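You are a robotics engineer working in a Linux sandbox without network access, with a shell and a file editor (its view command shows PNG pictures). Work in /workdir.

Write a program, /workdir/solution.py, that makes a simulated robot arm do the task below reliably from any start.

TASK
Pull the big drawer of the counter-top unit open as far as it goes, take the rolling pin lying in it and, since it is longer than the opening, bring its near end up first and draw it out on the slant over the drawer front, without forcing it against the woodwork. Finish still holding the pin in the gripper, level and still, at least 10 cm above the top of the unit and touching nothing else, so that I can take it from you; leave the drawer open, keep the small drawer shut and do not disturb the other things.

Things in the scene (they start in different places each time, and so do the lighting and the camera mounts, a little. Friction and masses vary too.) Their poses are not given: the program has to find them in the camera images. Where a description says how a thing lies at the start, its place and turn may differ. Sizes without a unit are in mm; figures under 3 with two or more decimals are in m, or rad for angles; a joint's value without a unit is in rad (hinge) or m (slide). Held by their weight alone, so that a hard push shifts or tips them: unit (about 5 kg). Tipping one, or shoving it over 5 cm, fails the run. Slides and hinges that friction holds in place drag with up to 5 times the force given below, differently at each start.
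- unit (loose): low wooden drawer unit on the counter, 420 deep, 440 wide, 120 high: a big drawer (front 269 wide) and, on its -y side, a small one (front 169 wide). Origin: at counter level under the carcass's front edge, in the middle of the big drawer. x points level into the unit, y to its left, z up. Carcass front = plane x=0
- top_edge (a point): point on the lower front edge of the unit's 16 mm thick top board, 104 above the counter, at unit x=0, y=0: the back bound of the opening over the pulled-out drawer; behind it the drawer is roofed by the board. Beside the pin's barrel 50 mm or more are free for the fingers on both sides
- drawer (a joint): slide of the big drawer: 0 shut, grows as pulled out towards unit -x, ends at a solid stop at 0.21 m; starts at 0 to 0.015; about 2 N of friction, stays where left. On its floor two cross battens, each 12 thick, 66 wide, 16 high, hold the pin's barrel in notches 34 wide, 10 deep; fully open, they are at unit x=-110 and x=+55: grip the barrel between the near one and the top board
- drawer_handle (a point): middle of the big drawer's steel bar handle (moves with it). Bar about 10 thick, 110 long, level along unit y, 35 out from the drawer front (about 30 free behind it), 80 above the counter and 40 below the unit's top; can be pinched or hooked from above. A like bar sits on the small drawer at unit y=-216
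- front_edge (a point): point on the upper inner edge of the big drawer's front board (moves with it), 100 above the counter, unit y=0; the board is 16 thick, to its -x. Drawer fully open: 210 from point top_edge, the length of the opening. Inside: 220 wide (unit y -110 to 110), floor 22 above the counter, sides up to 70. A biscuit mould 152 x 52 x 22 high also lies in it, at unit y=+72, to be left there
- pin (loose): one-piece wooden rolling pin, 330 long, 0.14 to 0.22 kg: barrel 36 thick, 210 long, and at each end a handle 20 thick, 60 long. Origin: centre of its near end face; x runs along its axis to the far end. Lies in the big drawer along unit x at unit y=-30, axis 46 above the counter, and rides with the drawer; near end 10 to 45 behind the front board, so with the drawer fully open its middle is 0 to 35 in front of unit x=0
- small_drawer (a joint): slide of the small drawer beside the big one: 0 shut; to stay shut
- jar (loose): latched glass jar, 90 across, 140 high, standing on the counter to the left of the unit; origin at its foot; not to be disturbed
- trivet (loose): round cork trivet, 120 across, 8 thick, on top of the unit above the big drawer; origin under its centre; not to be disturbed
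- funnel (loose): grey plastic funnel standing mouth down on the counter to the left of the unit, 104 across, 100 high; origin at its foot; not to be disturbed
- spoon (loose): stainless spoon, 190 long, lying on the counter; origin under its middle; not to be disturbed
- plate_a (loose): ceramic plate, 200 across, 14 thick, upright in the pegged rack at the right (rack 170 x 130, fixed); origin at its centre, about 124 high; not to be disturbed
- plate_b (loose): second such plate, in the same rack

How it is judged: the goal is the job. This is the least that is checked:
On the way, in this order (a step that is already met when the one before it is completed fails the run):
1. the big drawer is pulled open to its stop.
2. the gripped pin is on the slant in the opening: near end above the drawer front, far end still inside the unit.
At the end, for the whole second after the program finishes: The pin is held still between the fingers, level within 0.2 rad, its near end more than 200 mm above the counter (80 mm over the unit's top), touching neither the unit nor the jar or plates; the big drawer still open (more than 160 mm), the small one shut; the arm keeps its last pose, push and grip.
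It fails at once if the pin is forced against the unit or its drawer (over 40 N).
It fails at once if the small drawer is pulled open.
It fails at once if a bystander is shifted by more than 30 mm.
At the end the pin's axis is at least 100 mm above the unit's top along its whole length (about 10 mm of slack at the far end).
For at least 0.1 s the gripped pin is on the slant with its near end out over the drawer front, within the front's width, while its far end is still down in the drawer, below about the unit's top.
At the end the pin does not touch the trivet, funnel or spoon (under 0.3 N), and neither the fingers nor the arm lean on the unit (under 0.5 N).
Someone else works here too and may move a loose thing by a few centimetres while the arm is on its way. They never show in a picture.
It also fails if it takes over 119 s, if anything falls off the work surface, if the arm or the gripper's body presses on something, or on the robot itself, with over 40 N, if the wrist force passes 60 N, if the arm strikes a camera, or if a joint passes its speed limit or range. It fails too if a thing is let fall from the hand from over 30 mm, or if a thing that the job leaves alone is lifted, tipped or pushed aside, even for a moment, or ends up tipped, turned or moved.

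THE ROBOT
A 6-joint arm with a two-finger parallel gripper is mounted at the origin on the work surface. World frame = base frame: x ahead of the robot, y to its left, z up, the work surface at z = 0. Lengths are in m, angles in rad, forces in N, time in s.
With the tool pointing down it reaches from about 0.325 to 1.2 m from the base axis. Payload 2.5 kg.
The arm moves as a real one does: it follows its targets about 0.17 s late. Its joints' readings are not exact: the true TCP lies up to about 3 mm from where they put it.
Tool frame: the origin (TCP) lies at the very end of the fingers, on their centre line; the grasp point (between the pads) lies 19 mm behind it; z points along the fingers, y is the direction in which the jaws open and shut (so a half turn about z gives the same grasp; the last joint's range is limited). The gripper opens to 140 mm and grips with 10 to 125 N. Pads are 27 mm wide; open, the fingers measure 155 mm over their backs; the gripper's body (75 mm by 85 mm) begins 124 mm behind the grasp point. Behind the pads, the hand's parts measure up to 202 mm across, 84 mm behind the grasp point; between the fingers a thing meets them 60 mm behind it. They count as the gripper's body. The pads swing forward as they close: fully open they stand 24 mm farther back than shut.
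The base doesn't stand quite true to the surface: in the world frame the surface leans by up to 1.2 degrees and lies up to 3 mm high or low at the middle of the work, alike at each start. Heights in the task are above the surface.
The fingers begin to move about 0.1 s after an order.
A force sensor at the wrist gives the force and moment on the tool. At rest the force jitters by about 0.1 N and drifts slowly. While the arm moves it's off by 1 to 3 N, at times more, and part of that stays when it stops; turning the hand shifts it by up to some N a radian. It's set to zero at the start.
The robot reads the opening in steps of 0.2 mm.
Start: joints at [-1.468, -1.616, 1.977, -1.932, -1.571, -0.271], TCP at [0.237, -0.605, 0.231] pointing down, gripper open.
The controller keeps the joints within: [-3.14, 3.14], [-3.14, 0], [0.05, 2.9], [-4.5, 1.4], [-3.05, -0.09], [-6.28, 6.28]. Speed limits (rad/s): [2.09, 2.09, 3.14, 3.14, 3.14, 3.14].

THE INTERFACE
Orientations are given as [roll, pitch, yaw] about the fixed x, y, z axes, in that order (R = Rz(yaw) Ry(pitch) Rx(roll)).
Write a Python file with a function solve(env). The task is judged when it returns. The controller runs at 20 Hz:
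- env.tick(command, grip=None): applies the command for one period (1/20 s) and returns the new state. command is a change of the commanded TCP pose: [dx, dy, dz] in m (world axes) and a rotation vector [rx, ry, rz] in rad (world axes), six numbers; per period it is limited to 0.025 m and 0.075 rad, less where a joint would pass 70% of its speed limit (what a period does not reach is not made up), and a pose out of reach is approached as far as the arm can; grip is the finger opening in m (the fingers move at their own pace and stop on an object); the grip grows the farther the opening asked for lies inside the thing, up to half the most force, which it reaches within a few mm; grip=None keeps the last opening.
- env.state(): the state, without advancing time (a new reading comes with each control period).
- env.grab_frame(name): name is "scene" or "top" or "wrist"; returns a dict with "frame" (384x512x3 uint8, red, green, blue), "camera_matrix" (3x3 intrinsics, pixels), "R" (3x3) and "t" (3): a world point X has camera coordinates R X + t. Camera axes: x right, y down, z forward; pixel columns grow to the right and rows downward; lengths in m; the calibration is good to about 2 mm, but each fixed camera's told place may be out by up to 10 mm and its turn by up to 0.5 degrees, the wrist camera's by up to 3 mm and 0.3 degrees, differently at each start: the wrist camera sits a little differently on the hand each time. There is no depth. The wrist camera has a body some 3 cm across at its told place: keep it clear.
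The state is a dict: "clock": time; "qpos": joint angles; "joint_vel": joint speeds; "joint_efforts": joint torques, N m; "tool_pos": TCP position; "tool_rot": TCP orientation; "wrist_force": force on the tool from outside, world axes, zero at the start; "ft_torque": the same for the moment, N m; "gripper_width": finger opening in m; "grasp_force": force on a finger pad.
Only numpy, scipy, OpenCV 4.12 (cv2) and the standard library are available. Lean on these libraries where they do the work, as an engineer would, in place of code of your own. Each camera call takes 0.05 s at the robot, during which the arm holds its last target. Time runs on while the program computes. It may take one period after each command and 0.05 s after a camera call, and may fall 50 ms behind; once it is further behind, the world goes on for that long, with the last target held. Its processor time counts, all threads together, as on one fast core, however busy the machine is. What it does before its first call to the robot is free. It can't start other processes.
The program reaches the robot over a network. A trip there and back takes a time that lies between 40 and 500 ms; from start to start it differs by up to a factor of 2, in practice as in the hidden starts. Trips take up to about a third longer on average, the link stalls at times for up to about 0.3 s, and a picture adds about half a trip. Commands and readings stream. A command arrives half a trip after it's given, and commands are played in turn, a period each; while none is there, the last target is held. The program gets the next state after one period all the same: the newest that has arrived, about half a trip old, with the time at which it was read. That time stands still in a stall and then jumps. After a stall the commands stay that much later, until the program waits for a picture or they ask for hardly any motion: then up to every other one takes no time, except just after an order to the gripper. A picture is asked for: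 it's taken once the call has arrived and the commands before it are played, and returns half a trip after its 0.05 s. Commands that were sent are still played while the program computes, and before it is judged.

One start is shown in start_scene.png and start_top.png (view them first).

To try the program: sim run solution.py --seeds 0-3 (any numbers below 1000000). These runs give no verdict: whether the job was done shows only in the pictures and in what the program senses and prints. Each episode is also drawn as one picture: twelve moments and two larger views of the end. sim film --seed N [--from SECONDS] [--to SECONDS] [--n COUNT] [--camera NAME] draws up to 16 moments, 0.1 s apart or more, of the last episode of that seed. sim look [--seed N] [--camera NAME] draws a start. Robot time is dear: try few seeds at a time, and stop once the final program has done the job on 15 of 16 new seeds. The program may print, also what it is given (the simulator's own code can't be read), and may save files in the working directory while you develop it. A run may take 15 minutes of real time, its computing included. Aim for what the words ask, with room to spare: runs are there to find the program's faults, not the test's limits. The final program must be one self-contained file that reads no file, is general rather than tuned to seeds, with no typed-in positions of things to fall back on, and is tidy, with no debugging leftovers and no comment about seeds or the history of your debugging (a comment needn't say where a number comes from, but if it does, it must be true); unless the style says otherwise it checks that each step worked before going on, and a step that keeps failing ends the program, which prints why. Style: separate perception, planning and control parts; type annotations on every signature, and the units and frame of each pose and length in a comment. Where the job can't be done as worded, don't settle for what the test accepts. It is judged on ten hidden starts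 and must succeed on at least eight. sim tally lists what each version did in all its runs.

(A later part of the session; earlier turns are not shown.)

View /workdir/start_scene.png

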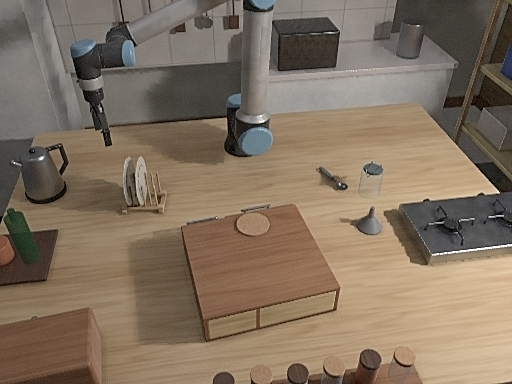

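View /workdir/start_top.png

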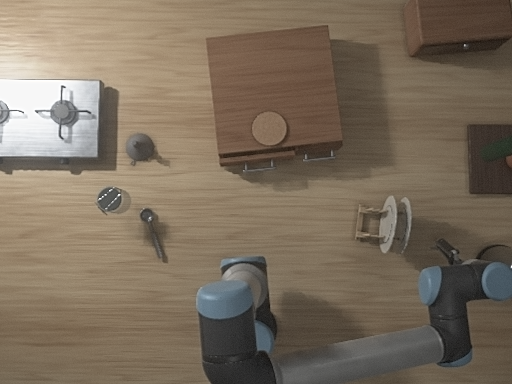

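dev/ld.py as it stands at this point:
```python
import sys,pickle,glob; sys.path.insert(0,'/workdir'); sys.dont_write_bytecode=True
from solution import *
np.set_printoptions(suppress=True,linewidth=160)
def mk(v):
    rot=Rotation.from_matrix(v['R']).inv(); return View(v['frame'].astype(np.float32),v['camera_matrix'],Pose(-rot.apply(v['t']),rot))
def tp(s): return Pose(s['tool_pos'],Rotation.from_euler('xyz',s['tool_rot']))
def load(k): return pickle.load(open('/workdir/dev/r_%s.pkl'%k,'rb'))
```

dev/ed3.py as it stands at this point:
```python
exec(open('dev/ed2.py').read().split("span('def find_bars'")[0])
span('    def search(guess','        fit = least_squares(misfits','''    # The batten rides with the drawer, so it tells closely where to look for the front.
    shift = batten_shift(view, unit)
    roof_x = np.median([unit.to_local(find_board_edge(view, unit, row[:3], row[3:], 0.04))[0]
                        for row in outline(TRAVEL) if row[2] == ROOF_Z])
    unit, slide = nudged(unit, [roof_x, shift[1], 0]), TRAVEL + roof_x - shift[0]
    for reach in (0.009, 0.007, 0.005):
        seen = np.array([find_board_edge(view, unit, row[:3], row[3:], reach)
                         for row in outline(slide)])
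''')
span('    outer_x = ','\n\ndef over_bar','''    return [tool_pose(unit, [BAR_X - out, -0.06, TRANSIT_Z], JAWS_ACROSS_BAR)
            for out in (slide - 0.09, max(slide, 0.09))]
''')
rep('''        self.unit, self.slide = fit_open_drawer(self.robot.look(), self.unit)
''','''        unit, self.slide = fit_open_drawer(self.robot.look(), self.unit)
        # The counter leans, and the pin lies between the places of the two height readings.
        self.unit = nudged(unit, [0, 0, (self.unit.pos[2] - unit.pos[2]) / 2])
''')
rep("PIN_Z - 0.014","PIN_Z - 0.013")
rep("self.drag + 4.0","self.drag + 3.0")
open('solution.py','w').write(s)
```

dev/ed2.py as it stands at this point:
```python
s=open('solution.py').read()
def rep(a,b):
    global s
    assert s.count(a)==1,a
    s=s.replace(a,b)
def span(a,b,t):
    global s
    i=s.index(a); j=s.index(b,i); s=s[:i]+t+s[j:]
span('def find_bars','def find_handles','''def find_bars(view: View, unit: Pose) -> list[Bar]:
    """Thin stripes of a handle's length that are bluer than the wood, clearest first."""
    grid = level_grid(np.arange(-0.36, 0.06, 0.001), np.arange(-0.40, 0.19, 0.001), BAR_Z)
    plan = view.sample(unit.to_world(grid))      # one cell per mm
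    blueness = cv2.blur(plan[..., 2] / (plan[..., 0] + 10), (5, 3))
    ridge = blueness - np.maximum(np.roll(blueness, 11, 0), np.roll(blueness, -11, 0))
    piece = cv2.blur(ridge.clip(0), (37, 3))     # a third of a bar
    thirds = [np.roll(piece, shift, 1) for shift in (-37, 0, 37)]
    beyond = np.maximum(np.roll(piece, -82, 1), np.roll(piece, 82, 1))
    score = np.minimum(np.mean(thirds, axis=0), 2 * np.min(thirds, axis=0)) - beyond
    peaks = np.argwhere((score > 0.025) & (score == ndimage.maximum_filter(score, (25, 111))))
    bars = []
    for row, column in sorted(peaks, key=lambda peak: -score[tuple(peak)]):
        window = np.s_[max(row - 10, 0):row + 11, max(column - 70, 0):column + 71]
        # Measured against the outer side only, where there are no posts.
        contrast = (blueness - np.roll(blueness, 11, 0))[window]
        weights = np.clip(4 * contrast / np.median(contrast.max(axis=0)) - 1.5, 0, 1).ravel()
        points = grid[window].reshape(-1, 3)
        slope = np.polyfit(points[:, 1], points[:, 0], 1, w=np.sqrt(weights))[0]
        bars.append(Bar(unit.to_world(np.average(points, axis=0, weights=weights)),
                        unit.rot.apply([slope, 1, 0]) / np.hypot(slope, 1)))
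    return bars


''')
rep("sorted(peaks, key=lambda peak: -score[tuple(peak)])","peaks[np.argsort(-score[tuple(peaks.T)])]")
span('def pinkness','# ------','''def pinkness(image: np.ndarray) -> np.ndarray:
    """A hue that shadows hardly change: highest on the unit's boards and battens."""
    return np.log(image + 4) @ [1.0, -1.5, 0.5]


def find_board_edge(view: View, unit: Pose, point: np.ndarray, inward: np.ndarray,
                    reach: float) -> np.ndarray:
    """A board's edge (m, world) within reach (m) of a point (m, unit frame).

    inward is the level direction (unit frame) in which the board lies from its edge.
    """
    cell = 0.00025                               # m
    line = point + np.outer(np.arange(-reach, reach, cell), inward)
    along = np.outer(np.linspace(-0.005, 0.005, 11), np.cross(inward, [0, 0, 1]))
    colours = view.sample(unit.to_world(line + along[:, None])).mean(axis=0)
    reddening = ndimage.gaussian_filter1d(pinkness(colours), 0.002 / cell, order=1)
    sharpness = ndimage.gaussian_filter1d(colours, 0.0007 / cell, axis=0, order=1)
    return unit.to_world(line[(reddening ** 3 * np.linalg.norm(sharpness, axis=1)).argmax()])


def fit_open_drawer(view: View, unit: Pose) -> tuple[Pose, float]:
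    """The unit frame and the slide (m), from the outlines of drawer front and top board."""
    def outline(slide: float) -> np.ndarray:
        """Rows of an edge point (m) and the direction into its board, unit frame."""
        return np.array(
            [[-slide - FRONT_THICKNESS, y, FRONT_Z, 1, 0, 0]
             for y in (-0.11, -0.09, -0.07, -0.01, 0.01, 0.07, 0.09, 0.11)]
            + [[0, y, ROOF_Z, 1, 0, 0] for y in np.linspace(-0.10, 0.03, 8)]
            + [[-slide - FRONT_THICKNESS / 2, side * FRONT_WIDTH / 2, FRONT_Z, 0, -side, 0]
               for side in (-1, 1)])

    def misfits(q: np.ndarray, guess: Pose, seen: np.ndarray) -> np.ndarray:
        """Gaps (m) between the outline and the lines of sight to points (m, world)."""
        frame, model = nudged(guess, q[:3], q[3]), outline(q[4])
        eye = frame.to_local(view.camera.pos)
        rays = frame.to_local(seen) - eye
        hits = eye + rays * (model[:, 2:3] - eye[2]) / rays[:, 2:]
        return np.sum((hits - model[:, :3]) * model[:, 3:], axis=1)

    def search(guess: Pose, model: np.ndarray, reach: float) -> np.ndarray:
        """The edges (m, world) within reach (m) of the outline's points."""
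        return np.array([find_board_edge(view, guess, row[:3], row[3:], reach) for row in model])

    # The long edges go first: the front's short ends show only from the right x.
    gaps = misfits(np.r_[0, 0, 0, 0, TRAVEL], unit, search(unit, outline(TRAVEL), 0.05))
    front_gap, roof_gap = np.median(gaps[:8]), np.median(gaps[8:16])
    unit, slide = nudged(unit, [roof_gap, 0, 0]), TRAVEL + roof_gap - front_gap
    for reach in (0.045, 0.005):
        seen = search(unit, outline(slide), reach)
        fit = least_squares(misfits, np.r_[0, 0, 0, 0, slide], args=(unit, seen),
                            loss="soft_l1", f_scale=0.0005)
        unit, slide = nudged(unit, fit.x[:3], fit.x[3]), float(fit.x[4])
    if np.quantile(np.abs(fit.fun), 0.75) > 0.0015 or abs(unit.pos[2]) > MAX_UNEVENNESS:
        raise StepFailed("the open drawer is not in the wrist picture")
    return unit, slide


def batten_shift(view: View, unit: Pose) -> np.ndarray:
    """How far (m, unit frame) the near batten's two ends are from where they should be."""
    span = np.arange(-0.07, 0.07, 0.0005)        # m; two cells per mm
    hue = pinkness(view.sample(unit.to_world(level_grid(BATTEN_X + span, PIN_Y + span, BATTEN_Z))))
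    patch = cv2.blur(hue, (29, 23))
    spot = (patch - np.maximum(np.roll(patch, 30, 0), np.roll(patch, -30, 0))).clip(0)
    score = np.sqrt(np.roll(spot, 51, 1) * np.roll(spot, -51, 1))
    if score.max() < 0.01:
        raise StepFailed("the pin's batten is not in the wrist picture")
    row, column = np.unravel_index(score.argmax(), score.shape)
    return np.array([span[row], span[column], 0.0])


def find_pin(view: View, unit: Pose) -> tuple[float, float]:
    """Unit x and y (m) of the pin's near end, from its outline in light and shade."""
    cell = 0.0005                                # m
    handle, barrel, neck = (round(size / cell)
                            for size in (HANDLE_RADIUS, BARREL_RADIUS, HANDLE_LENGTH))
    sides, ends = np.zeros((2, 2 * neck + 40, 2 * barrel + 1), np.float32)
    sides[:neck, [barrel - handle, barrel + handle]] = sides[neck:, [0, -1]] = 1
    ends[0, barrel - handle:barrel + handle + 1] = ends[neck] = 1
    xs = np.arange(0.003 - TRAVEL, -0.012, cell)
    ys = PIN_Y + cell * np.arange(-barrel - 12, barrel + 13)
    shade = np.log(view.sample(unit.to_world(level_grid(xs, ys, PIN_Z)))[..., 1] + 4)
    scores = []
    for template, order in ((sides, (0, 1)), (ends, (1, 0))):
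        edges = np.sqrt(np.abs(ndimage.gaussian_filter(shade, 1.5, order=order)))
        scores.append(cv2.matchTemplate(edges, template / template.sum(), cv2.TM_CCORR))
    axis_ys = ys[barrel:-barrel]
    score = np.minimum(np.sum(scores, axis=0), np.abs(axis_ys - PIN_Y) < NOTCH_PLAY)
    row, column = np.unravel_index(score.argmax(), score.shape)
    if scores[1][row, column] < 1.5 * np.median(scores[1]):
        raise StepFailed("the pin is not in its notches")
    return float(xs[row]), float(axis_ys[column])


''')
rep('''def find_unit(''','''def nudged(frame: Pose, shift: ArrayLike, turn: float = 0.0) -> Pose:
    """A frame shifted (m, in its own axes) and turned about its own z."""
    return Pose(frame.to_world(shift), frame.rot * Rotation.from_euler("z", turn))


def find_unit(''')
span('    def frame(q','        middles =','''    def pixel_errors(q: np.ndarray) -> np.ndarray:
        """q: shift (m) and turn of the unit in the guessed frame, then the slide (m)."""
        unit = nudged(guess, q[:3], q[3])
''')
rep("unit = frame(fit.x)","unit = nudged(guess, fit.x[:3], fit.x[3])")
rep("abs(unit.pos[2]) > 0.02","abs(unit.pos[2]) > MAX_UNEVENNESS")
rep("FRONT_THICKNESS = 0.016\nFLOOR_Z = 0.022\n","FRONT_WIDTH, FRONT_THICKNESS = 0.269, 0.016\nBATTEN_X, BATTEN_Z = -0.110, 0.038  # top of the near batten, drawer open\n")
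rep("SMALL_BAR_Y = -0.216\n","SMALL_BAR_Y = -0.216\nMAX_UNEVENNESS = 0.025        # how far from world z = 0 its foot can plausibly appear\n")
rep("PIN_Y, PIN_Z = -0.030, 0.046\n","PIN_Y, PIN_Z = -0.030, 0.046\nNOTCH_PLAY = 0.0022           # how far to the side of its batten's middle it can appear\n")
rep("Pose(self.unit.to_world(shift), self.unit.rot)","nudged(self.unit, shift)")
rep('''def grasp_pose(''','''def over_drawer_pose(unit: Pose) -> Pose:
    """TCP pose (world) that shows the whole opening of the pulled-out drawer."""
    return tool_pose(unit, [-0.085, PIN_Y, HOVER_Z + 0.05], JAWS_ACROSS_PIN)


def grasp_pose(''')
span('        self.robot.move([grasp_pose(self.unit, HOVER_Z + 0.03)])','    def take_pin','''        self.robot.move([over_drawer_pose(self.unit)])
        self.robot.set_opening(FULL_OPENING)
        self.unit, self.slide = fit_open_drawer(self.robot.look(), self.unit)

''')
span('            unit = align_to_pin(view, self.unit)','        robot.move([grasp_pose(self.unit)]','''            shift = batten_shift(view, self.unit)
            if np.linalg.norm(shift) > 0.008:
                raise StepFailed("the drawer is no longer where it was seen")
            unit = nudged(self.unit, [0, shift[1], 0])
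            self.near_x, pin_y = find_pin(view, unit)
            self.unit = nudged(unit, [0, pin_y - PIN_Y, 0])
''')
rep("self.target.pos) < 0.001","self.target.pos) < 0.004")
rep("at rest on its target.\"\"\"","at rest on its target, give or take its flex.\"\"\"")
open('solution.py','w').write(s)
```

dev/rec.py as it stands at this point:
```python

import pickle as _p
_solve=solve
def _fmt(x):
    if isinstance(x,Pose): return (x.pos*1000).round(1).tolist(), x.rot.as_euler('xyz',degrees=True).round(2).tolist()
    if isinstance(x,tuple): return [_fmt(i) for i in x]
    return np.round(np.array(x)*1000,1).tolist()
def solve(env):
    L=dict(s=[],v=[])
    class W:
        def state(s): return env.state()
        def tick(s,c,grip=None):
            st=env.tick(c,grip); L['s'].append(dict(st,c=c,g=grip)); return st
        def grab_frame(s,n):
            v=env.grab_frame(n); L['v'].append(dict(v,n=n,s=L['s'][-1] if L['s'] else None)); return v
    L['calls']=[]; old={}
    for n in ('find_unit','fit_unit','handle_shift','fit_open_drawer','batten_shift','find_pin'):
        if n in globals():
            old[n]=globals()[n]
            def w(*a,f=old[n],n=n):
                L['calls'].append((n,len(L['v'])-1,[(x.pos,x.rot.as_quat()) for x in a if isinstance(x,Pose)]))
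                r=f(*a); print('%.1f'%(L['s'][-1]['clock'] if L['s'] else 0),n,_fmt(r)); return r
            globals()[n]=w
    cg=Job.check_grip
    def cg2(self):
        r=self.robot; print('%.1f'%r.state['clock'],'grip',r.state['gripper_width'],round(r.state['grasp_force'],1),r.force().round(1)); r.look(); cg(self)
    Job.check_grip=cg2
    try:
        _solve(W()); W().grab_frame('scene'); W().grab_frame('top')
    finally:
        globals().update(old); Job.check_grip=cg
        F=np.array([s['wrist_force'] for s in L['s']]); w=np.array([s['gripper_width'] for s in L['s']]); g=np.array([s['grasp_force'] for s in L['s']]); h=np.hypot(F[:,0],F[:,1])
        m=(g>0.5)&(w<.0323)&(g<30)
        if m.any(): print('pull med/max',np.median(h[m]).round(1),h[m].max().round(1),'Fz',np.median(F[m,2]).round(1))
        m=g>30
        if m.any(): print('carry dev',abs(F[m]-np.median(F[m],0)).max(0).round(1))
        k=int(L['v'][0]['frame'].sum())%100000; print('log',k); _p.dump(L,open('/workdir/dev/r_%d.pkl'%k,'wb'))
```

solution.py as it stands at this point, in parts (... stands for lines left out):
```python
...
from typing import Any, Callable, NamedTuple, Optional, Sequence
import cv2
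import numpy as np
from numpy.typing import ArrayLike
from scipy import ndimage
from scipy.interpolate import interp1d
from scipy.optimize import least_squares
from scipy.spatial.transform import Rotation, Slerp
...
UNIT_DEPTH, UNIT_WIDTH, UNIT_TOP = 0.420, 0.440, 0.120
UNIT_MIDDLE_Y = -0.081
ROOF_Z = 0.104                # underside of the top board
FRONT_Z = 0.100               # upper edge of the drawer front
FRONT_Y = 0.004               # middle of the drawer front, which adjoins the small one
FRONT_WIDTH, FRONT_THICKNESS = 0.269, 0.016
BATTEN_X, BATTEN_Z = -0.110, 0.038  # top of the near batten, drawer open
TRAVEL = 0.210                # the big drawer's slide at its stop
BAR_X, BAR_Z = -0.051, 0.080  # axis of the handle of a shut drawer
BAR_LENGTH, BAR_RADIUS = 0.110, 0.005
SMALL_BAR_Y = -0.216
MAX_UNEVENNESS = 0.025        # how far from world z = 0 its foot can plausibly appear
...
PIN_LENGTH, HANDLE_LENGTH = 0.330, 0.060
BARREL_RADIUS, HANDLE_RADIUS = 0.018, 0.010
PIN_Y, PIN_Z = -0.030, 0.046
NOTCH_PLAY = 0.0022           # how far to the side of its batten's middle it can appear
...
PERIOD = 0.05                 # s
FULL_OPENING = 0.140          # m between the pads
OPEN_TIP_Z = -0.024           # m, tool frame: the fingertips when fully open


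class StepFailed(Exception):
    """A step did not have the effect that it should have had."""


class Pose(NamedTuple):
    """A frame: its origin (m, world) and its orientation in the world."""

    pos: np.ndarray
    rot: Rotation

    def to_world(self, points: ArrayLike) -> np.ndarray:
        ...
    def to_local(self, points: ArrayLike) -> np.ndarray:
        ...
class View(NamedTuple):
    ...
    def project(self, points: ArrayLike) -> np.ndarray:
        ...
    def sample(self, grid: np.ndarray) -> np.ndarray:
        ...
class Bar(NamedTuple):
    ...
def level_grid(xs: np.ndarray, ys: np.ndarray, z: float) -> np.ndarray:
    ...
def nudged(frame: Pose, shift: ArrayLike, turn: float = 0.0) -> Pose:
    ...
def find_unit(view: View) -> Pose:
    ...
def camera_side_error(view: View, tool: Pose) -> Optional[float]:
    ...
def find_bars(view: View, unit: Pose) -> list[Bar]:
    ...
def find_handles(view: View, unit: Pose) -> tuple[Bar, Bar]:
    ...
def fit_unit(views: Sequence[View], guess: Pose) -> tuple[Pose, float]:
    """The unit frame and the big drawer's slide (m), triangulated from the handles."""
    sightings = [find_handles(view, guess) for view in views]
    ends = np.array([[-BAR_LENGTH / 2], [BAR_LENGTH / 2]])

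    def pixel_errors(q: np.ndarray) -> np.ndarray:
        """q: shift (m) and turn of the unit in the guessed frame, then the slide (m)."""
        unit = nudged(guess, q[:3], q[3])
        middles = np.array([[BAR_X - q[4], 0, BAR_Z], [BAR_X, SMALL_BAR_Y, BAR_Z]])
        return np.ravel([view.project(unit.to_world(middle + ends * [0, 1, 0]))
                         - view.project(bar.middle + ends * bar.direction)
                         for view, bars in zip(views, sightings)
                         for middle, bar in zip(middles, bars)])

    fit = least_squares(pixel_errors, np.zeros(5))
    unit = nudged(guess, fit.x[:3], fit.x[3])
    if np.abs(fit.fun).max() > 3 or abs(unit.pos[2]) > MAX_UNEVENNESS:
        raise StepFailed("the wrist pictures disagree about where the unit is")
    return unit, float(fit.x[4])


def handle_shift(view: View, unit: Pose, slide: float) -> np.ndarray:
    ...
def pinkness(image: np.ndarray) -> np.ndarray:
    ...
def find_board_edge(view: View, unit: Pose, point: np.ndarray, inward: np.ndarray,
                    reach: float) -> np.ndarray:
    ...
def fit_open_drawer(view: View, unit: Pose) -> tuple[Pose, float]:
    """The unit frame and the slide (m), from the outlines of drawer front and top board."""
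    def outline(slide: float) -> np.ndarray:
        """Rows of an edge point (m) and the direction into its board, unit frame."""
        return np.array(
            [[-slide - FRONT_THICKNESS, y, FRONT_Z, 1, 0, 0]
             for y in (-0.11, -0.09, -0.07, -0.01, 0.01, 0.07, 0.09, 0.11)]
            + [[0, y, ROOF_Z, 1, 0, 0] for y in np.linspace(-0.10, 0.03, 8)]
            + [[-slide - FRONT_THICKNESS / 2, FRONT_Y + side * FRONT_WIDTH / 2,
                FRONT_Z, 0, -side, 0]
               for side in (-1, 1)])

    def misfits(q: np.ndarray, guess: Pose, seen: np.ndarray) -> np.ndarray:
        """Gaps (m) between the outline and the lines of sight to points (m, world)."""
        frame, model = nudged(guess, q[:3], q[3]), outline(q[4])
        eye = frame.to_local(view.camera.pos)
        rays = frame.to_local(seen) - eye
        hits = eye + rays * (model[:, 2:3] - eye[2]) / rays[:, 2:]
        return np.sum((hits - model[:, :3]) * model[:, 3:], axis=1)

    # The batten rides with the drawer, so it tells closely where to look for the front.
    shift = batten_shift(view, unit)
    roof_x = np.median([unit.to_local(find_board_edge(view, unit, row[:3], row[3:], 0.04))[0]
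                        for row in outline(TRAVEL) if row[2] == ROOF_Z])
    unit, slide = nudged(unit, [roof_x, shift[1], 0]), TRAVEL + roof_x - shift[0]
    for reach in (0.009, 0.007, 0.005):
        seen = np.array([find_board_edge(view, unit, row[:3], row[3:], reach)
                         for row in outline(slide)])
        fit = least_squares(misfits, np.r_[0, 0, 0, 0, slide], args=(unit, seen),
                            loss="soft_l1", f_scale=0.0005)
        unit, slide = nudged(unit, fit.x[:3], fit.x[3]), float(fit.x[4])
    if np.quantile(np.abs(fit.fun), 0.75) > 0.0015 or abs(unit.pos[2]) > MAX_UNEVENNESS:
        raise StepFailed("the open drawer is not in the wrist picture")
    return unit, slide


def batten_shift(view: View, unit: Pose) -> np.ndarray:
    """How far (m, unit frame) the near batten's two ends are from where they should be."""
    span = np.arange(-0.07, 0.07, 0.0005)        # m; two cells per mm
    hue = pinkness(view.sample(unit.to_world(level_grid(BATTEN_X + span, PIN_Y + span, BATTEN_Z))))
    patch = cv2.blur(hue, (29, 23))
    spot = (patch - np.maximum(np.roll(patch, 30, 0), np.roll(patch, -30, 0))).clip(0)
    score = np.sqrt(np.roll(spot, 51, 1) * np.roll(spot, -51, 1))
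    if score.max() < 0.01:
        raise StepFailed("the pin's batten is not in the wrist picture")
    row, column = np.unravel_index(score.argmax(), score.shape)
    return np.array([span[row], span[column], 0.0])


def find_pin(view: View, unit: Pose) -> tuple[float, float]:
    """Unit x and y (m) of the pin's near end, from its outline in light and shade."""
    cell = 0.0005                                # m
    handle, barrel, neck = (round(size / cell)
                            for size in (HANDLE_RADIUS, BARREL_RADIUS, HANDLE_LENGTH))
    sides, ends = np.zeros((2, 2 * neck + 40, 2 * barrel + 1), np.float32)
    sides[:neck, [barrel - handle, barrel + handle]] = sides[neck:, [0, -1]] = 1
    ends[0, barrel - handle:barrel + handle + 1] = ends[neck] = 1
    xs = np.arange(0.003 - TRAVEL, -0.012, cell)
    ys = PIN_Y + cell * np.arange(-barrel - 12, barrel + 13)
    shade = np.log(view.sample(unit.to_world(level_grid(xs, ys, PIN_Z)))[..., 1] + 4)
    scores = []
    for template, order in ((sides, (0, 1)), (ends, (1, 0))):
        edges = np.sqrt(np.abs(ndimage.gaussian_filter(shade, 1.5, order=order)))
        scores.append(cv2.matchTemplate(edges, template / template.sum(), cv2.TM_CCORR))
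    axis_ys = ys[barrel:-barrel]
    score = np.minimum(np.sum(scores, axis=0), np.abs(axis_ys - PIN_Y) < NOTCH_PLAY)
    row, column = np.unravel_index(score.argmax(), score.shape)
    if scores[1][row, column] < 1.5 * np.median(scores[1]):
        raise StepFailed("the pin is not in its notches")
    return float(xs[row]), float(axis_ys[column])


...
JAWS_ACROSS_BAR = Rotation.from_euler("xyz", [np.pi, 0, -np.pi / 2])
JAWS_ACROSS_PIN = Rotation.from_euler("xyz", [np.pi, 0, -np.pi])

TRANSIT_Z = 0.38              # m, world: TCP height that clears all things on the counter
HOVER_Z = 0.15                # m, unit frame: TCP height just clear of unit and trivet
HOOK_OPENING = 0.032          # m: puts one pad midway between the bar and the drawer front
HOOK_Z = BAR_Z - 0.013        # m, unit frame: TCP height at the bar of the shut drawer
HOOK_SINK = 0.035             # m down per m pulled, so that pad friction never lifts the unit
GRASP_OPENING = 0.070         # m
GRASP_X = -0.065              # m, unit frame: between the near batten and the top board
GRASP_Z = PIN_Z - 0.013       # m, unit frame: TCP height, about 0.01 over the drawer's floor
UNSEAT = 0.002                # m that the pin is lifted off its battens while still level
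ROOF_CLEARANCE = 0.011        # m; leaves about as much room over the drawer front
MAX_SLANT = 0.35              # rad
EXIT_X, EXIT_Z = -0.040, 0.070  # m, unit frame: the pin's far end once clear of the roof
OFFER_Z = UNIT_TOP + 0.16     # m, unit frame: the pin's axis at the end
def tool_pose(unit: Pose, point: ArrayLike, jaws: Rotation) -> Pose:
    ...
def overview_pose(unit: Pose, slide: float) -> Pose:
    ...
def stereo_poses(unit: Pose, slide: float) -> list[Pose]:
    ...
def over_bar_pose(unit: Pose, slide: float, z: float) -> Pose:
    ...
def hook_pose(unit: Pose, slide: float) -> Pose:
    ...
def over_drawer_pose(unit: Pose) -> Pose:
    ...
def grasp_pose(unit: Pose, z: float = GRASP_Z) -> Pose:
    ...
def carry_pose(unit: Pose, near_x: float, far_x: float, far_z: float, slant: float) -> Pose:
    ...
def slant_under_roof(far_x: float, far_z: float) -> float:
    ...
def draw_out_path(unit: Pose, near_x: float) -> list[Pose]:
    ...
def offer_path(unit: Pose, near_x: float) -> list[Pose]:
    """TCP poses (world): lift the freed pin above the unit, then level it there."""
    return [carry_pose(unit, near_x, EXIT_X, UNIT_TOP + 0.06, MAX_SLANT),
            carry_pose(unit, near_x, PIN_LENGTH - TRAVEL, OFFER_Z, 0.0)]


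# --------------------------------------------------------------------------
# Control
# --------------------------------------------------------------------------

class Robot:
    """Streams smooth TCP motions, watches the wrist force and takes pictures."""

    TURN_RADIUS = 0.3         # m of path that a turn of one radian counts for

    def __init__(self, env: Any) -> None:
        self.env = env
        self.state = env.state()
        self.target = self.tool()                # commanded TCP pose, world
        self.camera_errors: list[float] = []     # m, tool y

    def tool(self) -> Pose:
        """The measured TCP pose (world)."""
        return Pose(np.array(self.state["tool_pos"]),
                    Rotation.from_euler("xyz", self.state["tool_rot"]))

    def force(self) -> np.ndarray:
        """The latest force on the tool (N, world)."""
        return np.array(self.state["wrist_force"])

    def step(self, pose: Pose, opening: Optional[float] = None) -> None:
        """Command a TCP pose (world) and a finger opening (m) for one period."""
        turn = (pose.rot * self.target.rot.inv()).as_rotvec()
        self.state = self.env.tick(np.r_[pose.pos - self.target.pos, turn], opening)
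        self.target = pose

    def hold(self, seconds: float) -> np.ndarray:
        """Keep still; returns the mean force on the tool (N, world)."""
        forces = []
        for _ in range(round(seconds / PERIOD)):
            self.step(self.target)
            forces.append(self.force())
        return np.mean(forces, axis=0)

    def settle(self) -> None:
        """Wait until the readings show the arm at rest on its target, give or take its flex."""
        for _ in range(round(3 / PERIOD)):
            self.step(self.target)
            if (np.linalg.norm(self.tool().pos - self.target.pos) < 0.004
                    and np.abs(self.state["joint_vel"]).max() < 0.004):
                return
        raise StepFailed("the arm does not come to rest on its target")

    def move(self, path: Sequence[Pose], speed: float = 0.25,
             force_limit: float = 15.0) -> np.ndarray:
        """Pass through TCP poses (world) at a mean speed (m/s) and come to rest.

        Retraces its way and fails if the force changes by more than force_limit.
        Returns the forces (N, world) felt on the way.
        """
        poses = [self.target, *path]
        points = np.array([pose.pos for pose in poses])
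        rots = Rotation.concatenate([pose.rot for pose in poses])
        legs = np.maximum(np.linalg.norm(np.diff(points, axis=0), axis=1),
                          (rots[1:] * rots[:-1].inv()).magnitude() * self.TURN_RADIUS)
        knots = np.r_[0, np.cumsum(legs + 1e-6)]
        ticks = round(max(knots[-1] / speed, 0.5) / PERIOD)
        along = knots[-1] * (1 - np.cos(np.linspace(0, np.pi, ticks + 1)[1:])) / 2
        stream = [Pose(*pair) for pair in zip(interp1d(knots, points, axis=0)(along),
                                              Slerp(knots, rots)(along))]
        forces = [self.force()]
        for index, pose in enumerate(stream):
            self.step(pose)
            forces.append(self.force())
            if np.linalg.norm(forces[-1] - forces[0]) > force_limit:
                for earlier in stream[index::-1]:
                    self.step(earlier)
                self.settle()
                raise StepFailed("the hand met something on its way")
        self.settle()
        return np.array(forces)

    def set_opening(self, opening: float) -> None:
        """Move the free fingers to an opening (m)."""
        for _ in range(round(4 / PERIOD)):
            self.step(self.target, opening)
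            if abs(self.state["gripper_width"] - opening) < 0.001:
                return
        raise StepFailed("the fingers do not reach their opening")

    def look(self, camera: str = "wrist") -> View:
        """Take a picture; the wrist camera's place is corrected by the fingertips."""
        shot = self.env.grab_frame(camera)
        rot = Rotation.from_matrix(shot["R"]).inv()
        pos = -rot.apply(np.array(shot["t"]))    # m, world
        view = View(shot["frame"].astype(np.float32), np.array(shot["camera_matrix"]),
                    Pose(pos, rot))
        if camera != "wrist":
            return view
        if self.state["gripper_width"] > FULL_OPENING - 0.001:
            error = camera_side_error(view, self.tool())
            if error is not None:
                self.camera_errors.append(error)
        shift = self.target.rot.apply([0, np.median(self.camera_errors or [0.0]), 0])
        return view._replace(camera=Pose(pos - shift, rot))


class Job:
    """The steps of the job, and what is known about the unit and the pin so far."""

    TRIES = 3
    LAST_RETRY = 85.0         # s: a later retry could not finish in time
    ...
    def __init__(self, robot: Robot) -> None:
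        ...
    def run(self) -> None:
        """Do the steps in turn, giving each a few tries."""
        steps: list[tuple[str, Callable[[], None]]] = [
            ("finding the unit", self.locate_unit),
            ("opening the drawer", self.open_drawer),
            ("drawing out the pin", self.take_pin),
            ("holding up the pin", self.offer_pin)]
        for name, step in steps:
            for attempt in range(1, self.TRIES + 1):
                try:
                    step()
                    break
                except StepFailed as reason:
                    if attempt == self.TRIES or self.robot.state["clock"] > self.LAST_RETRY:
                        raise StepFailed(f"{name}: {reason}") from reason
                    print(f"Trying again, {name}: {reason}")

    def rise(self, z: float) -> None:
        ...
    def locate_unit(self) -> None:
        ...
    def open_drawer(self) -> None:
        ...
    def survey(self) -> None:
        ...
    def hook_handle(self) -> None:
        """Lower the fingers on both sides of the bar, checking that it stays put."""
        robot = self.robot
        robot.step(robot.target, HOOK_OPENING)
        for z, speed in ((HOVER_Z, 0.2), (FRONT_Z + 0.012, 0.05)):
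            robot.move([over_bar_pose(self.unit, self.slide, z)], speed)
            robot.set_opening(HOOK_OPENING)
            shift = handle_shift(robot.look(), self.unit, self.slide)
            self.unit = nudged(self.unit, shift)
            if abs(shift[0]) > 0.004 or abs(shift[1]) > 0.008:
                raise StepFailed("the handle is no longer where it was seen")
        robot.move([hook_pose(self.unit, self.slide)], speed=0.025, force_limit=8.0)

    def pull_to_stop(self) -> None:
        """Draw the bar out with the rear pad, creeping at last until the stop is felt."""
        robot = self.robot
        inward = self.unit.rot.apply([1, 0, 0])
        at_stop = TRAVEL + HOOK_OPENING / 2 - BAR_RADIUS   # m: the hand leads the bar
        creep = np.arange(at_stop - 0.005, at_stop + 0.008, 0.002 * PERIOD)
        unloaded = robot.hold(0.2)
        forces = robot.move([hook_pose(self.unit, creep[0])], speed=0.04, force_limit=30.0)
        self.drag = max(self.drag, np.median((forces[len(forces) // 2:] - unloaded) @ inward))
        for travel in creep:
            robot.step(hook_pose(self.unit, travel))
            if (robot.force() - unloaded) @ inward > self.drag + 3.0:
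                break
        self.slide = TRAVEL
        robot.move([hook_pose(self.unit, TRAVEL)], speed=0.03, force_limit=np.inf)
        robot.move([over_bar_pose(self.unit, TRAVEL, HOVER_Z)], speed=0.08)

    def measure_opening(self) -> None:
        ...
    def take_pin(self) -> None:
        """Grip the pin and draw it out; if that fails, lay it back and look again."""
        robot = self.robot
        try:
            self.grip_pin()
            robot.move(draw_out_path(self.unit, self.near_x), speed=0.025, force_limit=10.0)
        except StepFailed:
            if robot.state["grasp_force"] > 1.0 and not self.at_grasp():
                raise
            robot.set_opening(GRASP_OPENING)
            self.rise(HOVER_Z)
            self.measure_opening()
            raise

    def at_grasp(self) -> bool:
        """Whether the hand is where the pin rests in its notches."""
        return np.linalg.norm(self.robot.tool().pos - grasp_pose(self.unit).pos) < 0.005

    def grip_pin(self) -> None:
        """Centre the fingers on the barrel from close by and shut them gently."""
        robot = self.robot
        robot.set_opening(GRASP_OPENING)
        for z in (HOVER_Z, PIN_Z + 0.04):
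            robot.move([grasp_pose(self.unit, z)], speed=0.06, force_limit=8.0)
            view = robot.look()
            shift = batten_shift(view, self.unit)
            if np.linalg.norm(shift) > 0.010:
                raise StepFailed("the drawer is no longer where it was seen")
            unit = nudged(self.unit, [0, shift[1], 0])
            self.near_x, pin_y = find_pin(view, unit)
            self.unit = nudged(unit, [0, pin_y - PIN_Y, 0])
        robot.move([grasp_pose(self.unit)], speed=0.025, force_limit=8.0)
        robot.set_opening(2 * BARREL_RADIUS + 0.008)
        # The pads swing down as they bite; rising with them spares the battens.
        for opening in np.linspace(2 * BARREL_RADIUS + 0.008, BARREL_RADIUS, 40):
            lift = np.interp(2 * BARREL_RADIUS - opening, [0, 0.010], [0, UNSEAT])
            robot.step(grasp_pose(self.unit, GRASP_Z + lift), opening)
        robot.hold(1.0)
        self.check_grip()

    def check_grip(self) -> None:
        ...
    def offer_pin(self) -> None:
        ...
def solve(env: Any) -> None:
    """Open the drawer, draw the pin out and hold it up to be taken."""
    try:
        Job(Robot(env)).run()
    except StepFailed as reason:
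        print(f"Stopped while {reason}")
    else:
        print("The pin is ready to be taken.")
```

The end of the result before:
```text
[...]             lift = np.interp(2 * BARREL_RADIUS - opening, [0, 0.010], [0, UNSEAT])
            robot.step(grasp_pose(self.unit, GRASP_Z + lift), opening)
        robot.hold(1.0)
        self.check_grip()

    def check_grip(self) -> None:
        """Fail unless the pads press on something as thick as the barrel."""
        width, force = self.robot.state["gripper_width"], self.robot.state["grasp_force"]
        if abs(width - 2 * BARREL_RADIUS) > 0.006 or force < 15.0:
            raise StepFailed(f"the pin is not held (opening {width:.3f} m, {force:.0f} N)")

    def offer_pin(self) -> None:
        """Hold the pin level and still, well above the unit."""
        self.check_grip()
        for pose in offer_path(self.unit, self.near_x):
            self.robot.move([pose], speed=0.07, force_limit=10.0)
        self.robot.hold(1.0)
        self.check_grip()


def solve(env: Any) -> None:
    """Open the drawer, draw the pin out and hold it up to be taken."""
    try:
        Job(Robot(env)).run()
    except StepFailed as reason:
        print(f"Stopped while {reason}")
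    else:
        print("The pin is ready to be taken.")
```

```bash
cd /workdir; cat > dev/ed4.py <<'EOF'
exec(open('dev/ed2.py').read().split("span('def find_bars'")[0])
rep('''class Pose(''','''class JobStopped(Exception):
    """The job cannot go on."""


class Pose(''')
rep('''raise StepFailed(f"{name}: {reason}") from reason''','''raise JobStopped(f"{name} failed: {reason}") from reason''')
rep('''    except StepFailed as reason:
        print(f"Stopped while {reason}")''','''    except JobStopped as reason:
        print(f"Stopped: {reason}")''')
rep('''        except StepFailed:
            if robot.state["grasp_force"] > 1.0 and not self.at_grasp():
                raise
''','''        except StepFailed as reason:
            aloft = np.linalg.norm(robot.tool().pos - grasp_pose(self.unit).pos) > 0.006
            if aloft and robot.state["grasp_force"] > 1.0:
                raise JobStopped(f"the pin cannot be laid back: {reason}") from reason
''')
span('    def at_grasp','    def grip_pin','')
rep('''            self.unit = nudged(self.unit, shift)
            if abs(shift[0]) > 0.004 or abs(shift[1]) > 0.008:
                raise StepFailed("the handle is no longer where it was seen")
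''','''            if abs(shift[0]) > 0.004 or abs(shift[1]) > 0.008:
                raise StepFailed("the handle is no longer where it was seen")
            self.unit = nudged(self.unit, shift)
''')
rep("np.minimum(np.sum(scores, axis=0), np.abs(axis_ys - PIN_Y) < NOTCH_PLAY)","np.where(np.abs(axis_ys - PIN_Y) < NOTCH_PLAY, np.sum(scores, axis=0), 0)")
rep("so that pad friction never lifts the unit","so the pad does not drag the bar upwards")
rep("# s: a later retry could not finish in time","# s: later than this there is no time for another try")
rep('''    hue = pinkness(view.sample(unit.to_world(level_grid(BATTEN_X + span, PIN_Y + span, BATTEN_Z))))
    patch = cv2.blur(hue, (29, 23))
    spot = (patch - np.maximum(np.roll(patch, 30, 0), np.roll(patch, -30, 0))).clip(0)
    score = np.sqrt(np.roll(spot, 51, 1) * np.roll(spot, -51, 1))
''','''    end_size, end_offset, gap = (29, 23), 51, 30  # cells
    grid = level_grid(BATTEN_X + span, PIN_Y + span, BATTEN_Z)
    patch = cv2.blur(pinkness(view.sample(unit.to_world(grid))), end_size)
    spot = (patch - np.maximum(np.roll(patch, gap, 0), np.roll(patch, -gap, 0))).clip(0)
    score = np.sqrt(np.roll(spot, end_offset, 1) * np.roll(spot, -end_offset, 1))
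''')
rep("    ends = np.array([[-BAR_LENGTH / 2], [BAR_LENGTH / 2]])\n","    ends = np.array([[-BAR_LENGTH / 2], [BAR_LENGTH / 2]])   # m along a bar\n")
rep("    xs = np.arange(0.003 - TRAVEL, -0.012, cell)\n    ys = PIN_Y + cell * np.arange(-barrel - 12, barrel + 13)\n","    xs = np.arange(0.003 - TRAVEL, -0.012, cell)               # m, unit frame\n    ys = PIN_Y + cell * np.arange(-barrel - 12, barrel + 13)   # m, unit frame\n")
rep("0.002 * PERIOD)\n","0.002 * PERIOD)   # m, at 2 mm/s\n")
rep("        for z, speed in ((HOVER_Z, 0.2), (FRONT_Z + 0.012, 0.05)):\n","        for z, speed in ((HOVER_Z, 0.2), (FRONT_Z + 0.012, 0.05)):   # unit z in m; m/s\n")
rep("        for z in (HOVER_Z, PIN_Z + 0.04):\n","        for z in (HOVER_Z, PIN_Z + 0.04):        # m, unit frame\n")
rep("    for reach in (0.009, 0.007, 0.005):\n","    for reach in (0.009, 0.007, 0.005):          # m\n")
open('solution.py','w').write(s)
r=open('dev/rec.py').read().replace("v=env.grab_frame(n); L","""v=dict(env.grab_frame(n))
            cl=[c[0] for c in L['calls']]; d=None
            if len(L['v'])<4: d=[-.02,.025,0]
            elif cl.count('handle_shift')==3 and 'fit_open_drawer' not in cl: d=[-.02,-.025,0]
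            if d: v['t']=v['t']-v['R']@np.array(d)
            L""")
open('dev/spoof.py','w').write(s+r)
EOF
python3 dev/ed4.py; sim run dev/spoof.py --seeds 7
for s in $(seq 20 49); do sim look --seed $s --camera top; done | cut -d' ' -f2 > dev/looks.txt
cd dev; cat > t7.py <<'E'
from ld import *
v=dict(load(25598)['v'][0]); out=[]
for f in open('looks.txt').read().split():
    im=cv2.imread(f); v['frame']=im[...,::-1].copy(); V=mk(v)
    try:
        U=find_unit(V); cv2.polylines(im,[V.project(U.to_world([[0,.139,.12],[.42,.139,.12],[.42,-.301,.12],[0,-.301,.12]])).round().astype(np.int32)],True,(0,255,0))
    except StepFailed: print('fail',f)
    out.append(im[:220,110:410])
cv2.imwrite('m.png',np.vstack([np.hstack(out[i:i+6]) for i in range(0,30,6)]))
E
python3 t7.py
```

View /workdir/dev/m.png

```text
seed 7: ran (77.72 s, 0.17 s of it while the program computed)
  peaks (forces smoothed over 0.04 s; joint_speed as a share of its limit): {'wrist_N': 13.58, 'joint_speed': 0.39}
  printed:
    0.0 find_unit ([596.0, 113.8, 0.0], [0.0, 0.0, -6.0])
    5.8 fit_unit [([580.1, 117.9, 0.1], [0.0, 0.0, -6.03]), 4.7]
    9.7 fit_unit [([581.3, 118.1, 1.6], [0.0, 0.0, -5.97]), 4.0]
    12.4 handle_shift [22.0, -39.6, -0.0]
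    Trying again, opening the drawer: the handle is no longer where it was seen
    16.4 fit_unit [([601.4, 92.5, -0.5], [0.0, 0.0, -6.02]), 5.0]
    20.4 fit_unit [([603.5, 92.8, 0.5], [0.0, 0.0, -6.09]), 4.7]
    22.9 handle_shift [0.5, -0.6, -0.0]
    24.7 handle_shift [0.1, 0.7, -0.0]
    42.0 batten_shift [-18.0, -28.5, 0.0]
    42.0 fit_open_drawer [([587.0, 66.0, -5.0], [0.0, 0.0, -6.3]), 212.7]
    44.9 batten_shift [14.5, 27.0, 0.0]
    46.7 batten_shift [14.0, 27.0, 0.0]
    46.7 fit_open_drawer [([607.2, 91.2, -4.6], [0.0, 0.0, -6.21]), 212.7]
    Trying again, drawing out the pin: the drawer is no longer where it was seen
    49.5 batten_shift [-2.5, -0.5, 0.0]
    49.5 find_pin [-184.5, -29.5]
    51.7 batten_shift [-3.0, 0.0, 0.0]
    51.7 find_pin [-183.5, -30.0]
    58.2 grip 0.032412 61.4 [-0.5 -0.4 -2. ]
    68.7 grip 0.032412 61.4 [-0.4 -0.8 -1.8]
    75.0 grip 0.032412 61.4 [-0.3 -0.3 -2. ]
    The pin is ready to be taken.
    pull med/max 1.9 11.9 Fz 1.6
    carry dev [1.1 1.8 1.4]
    log 7142
seed 7 drawn, picture: /workdir/pics/film_23_7.png
1 run
```

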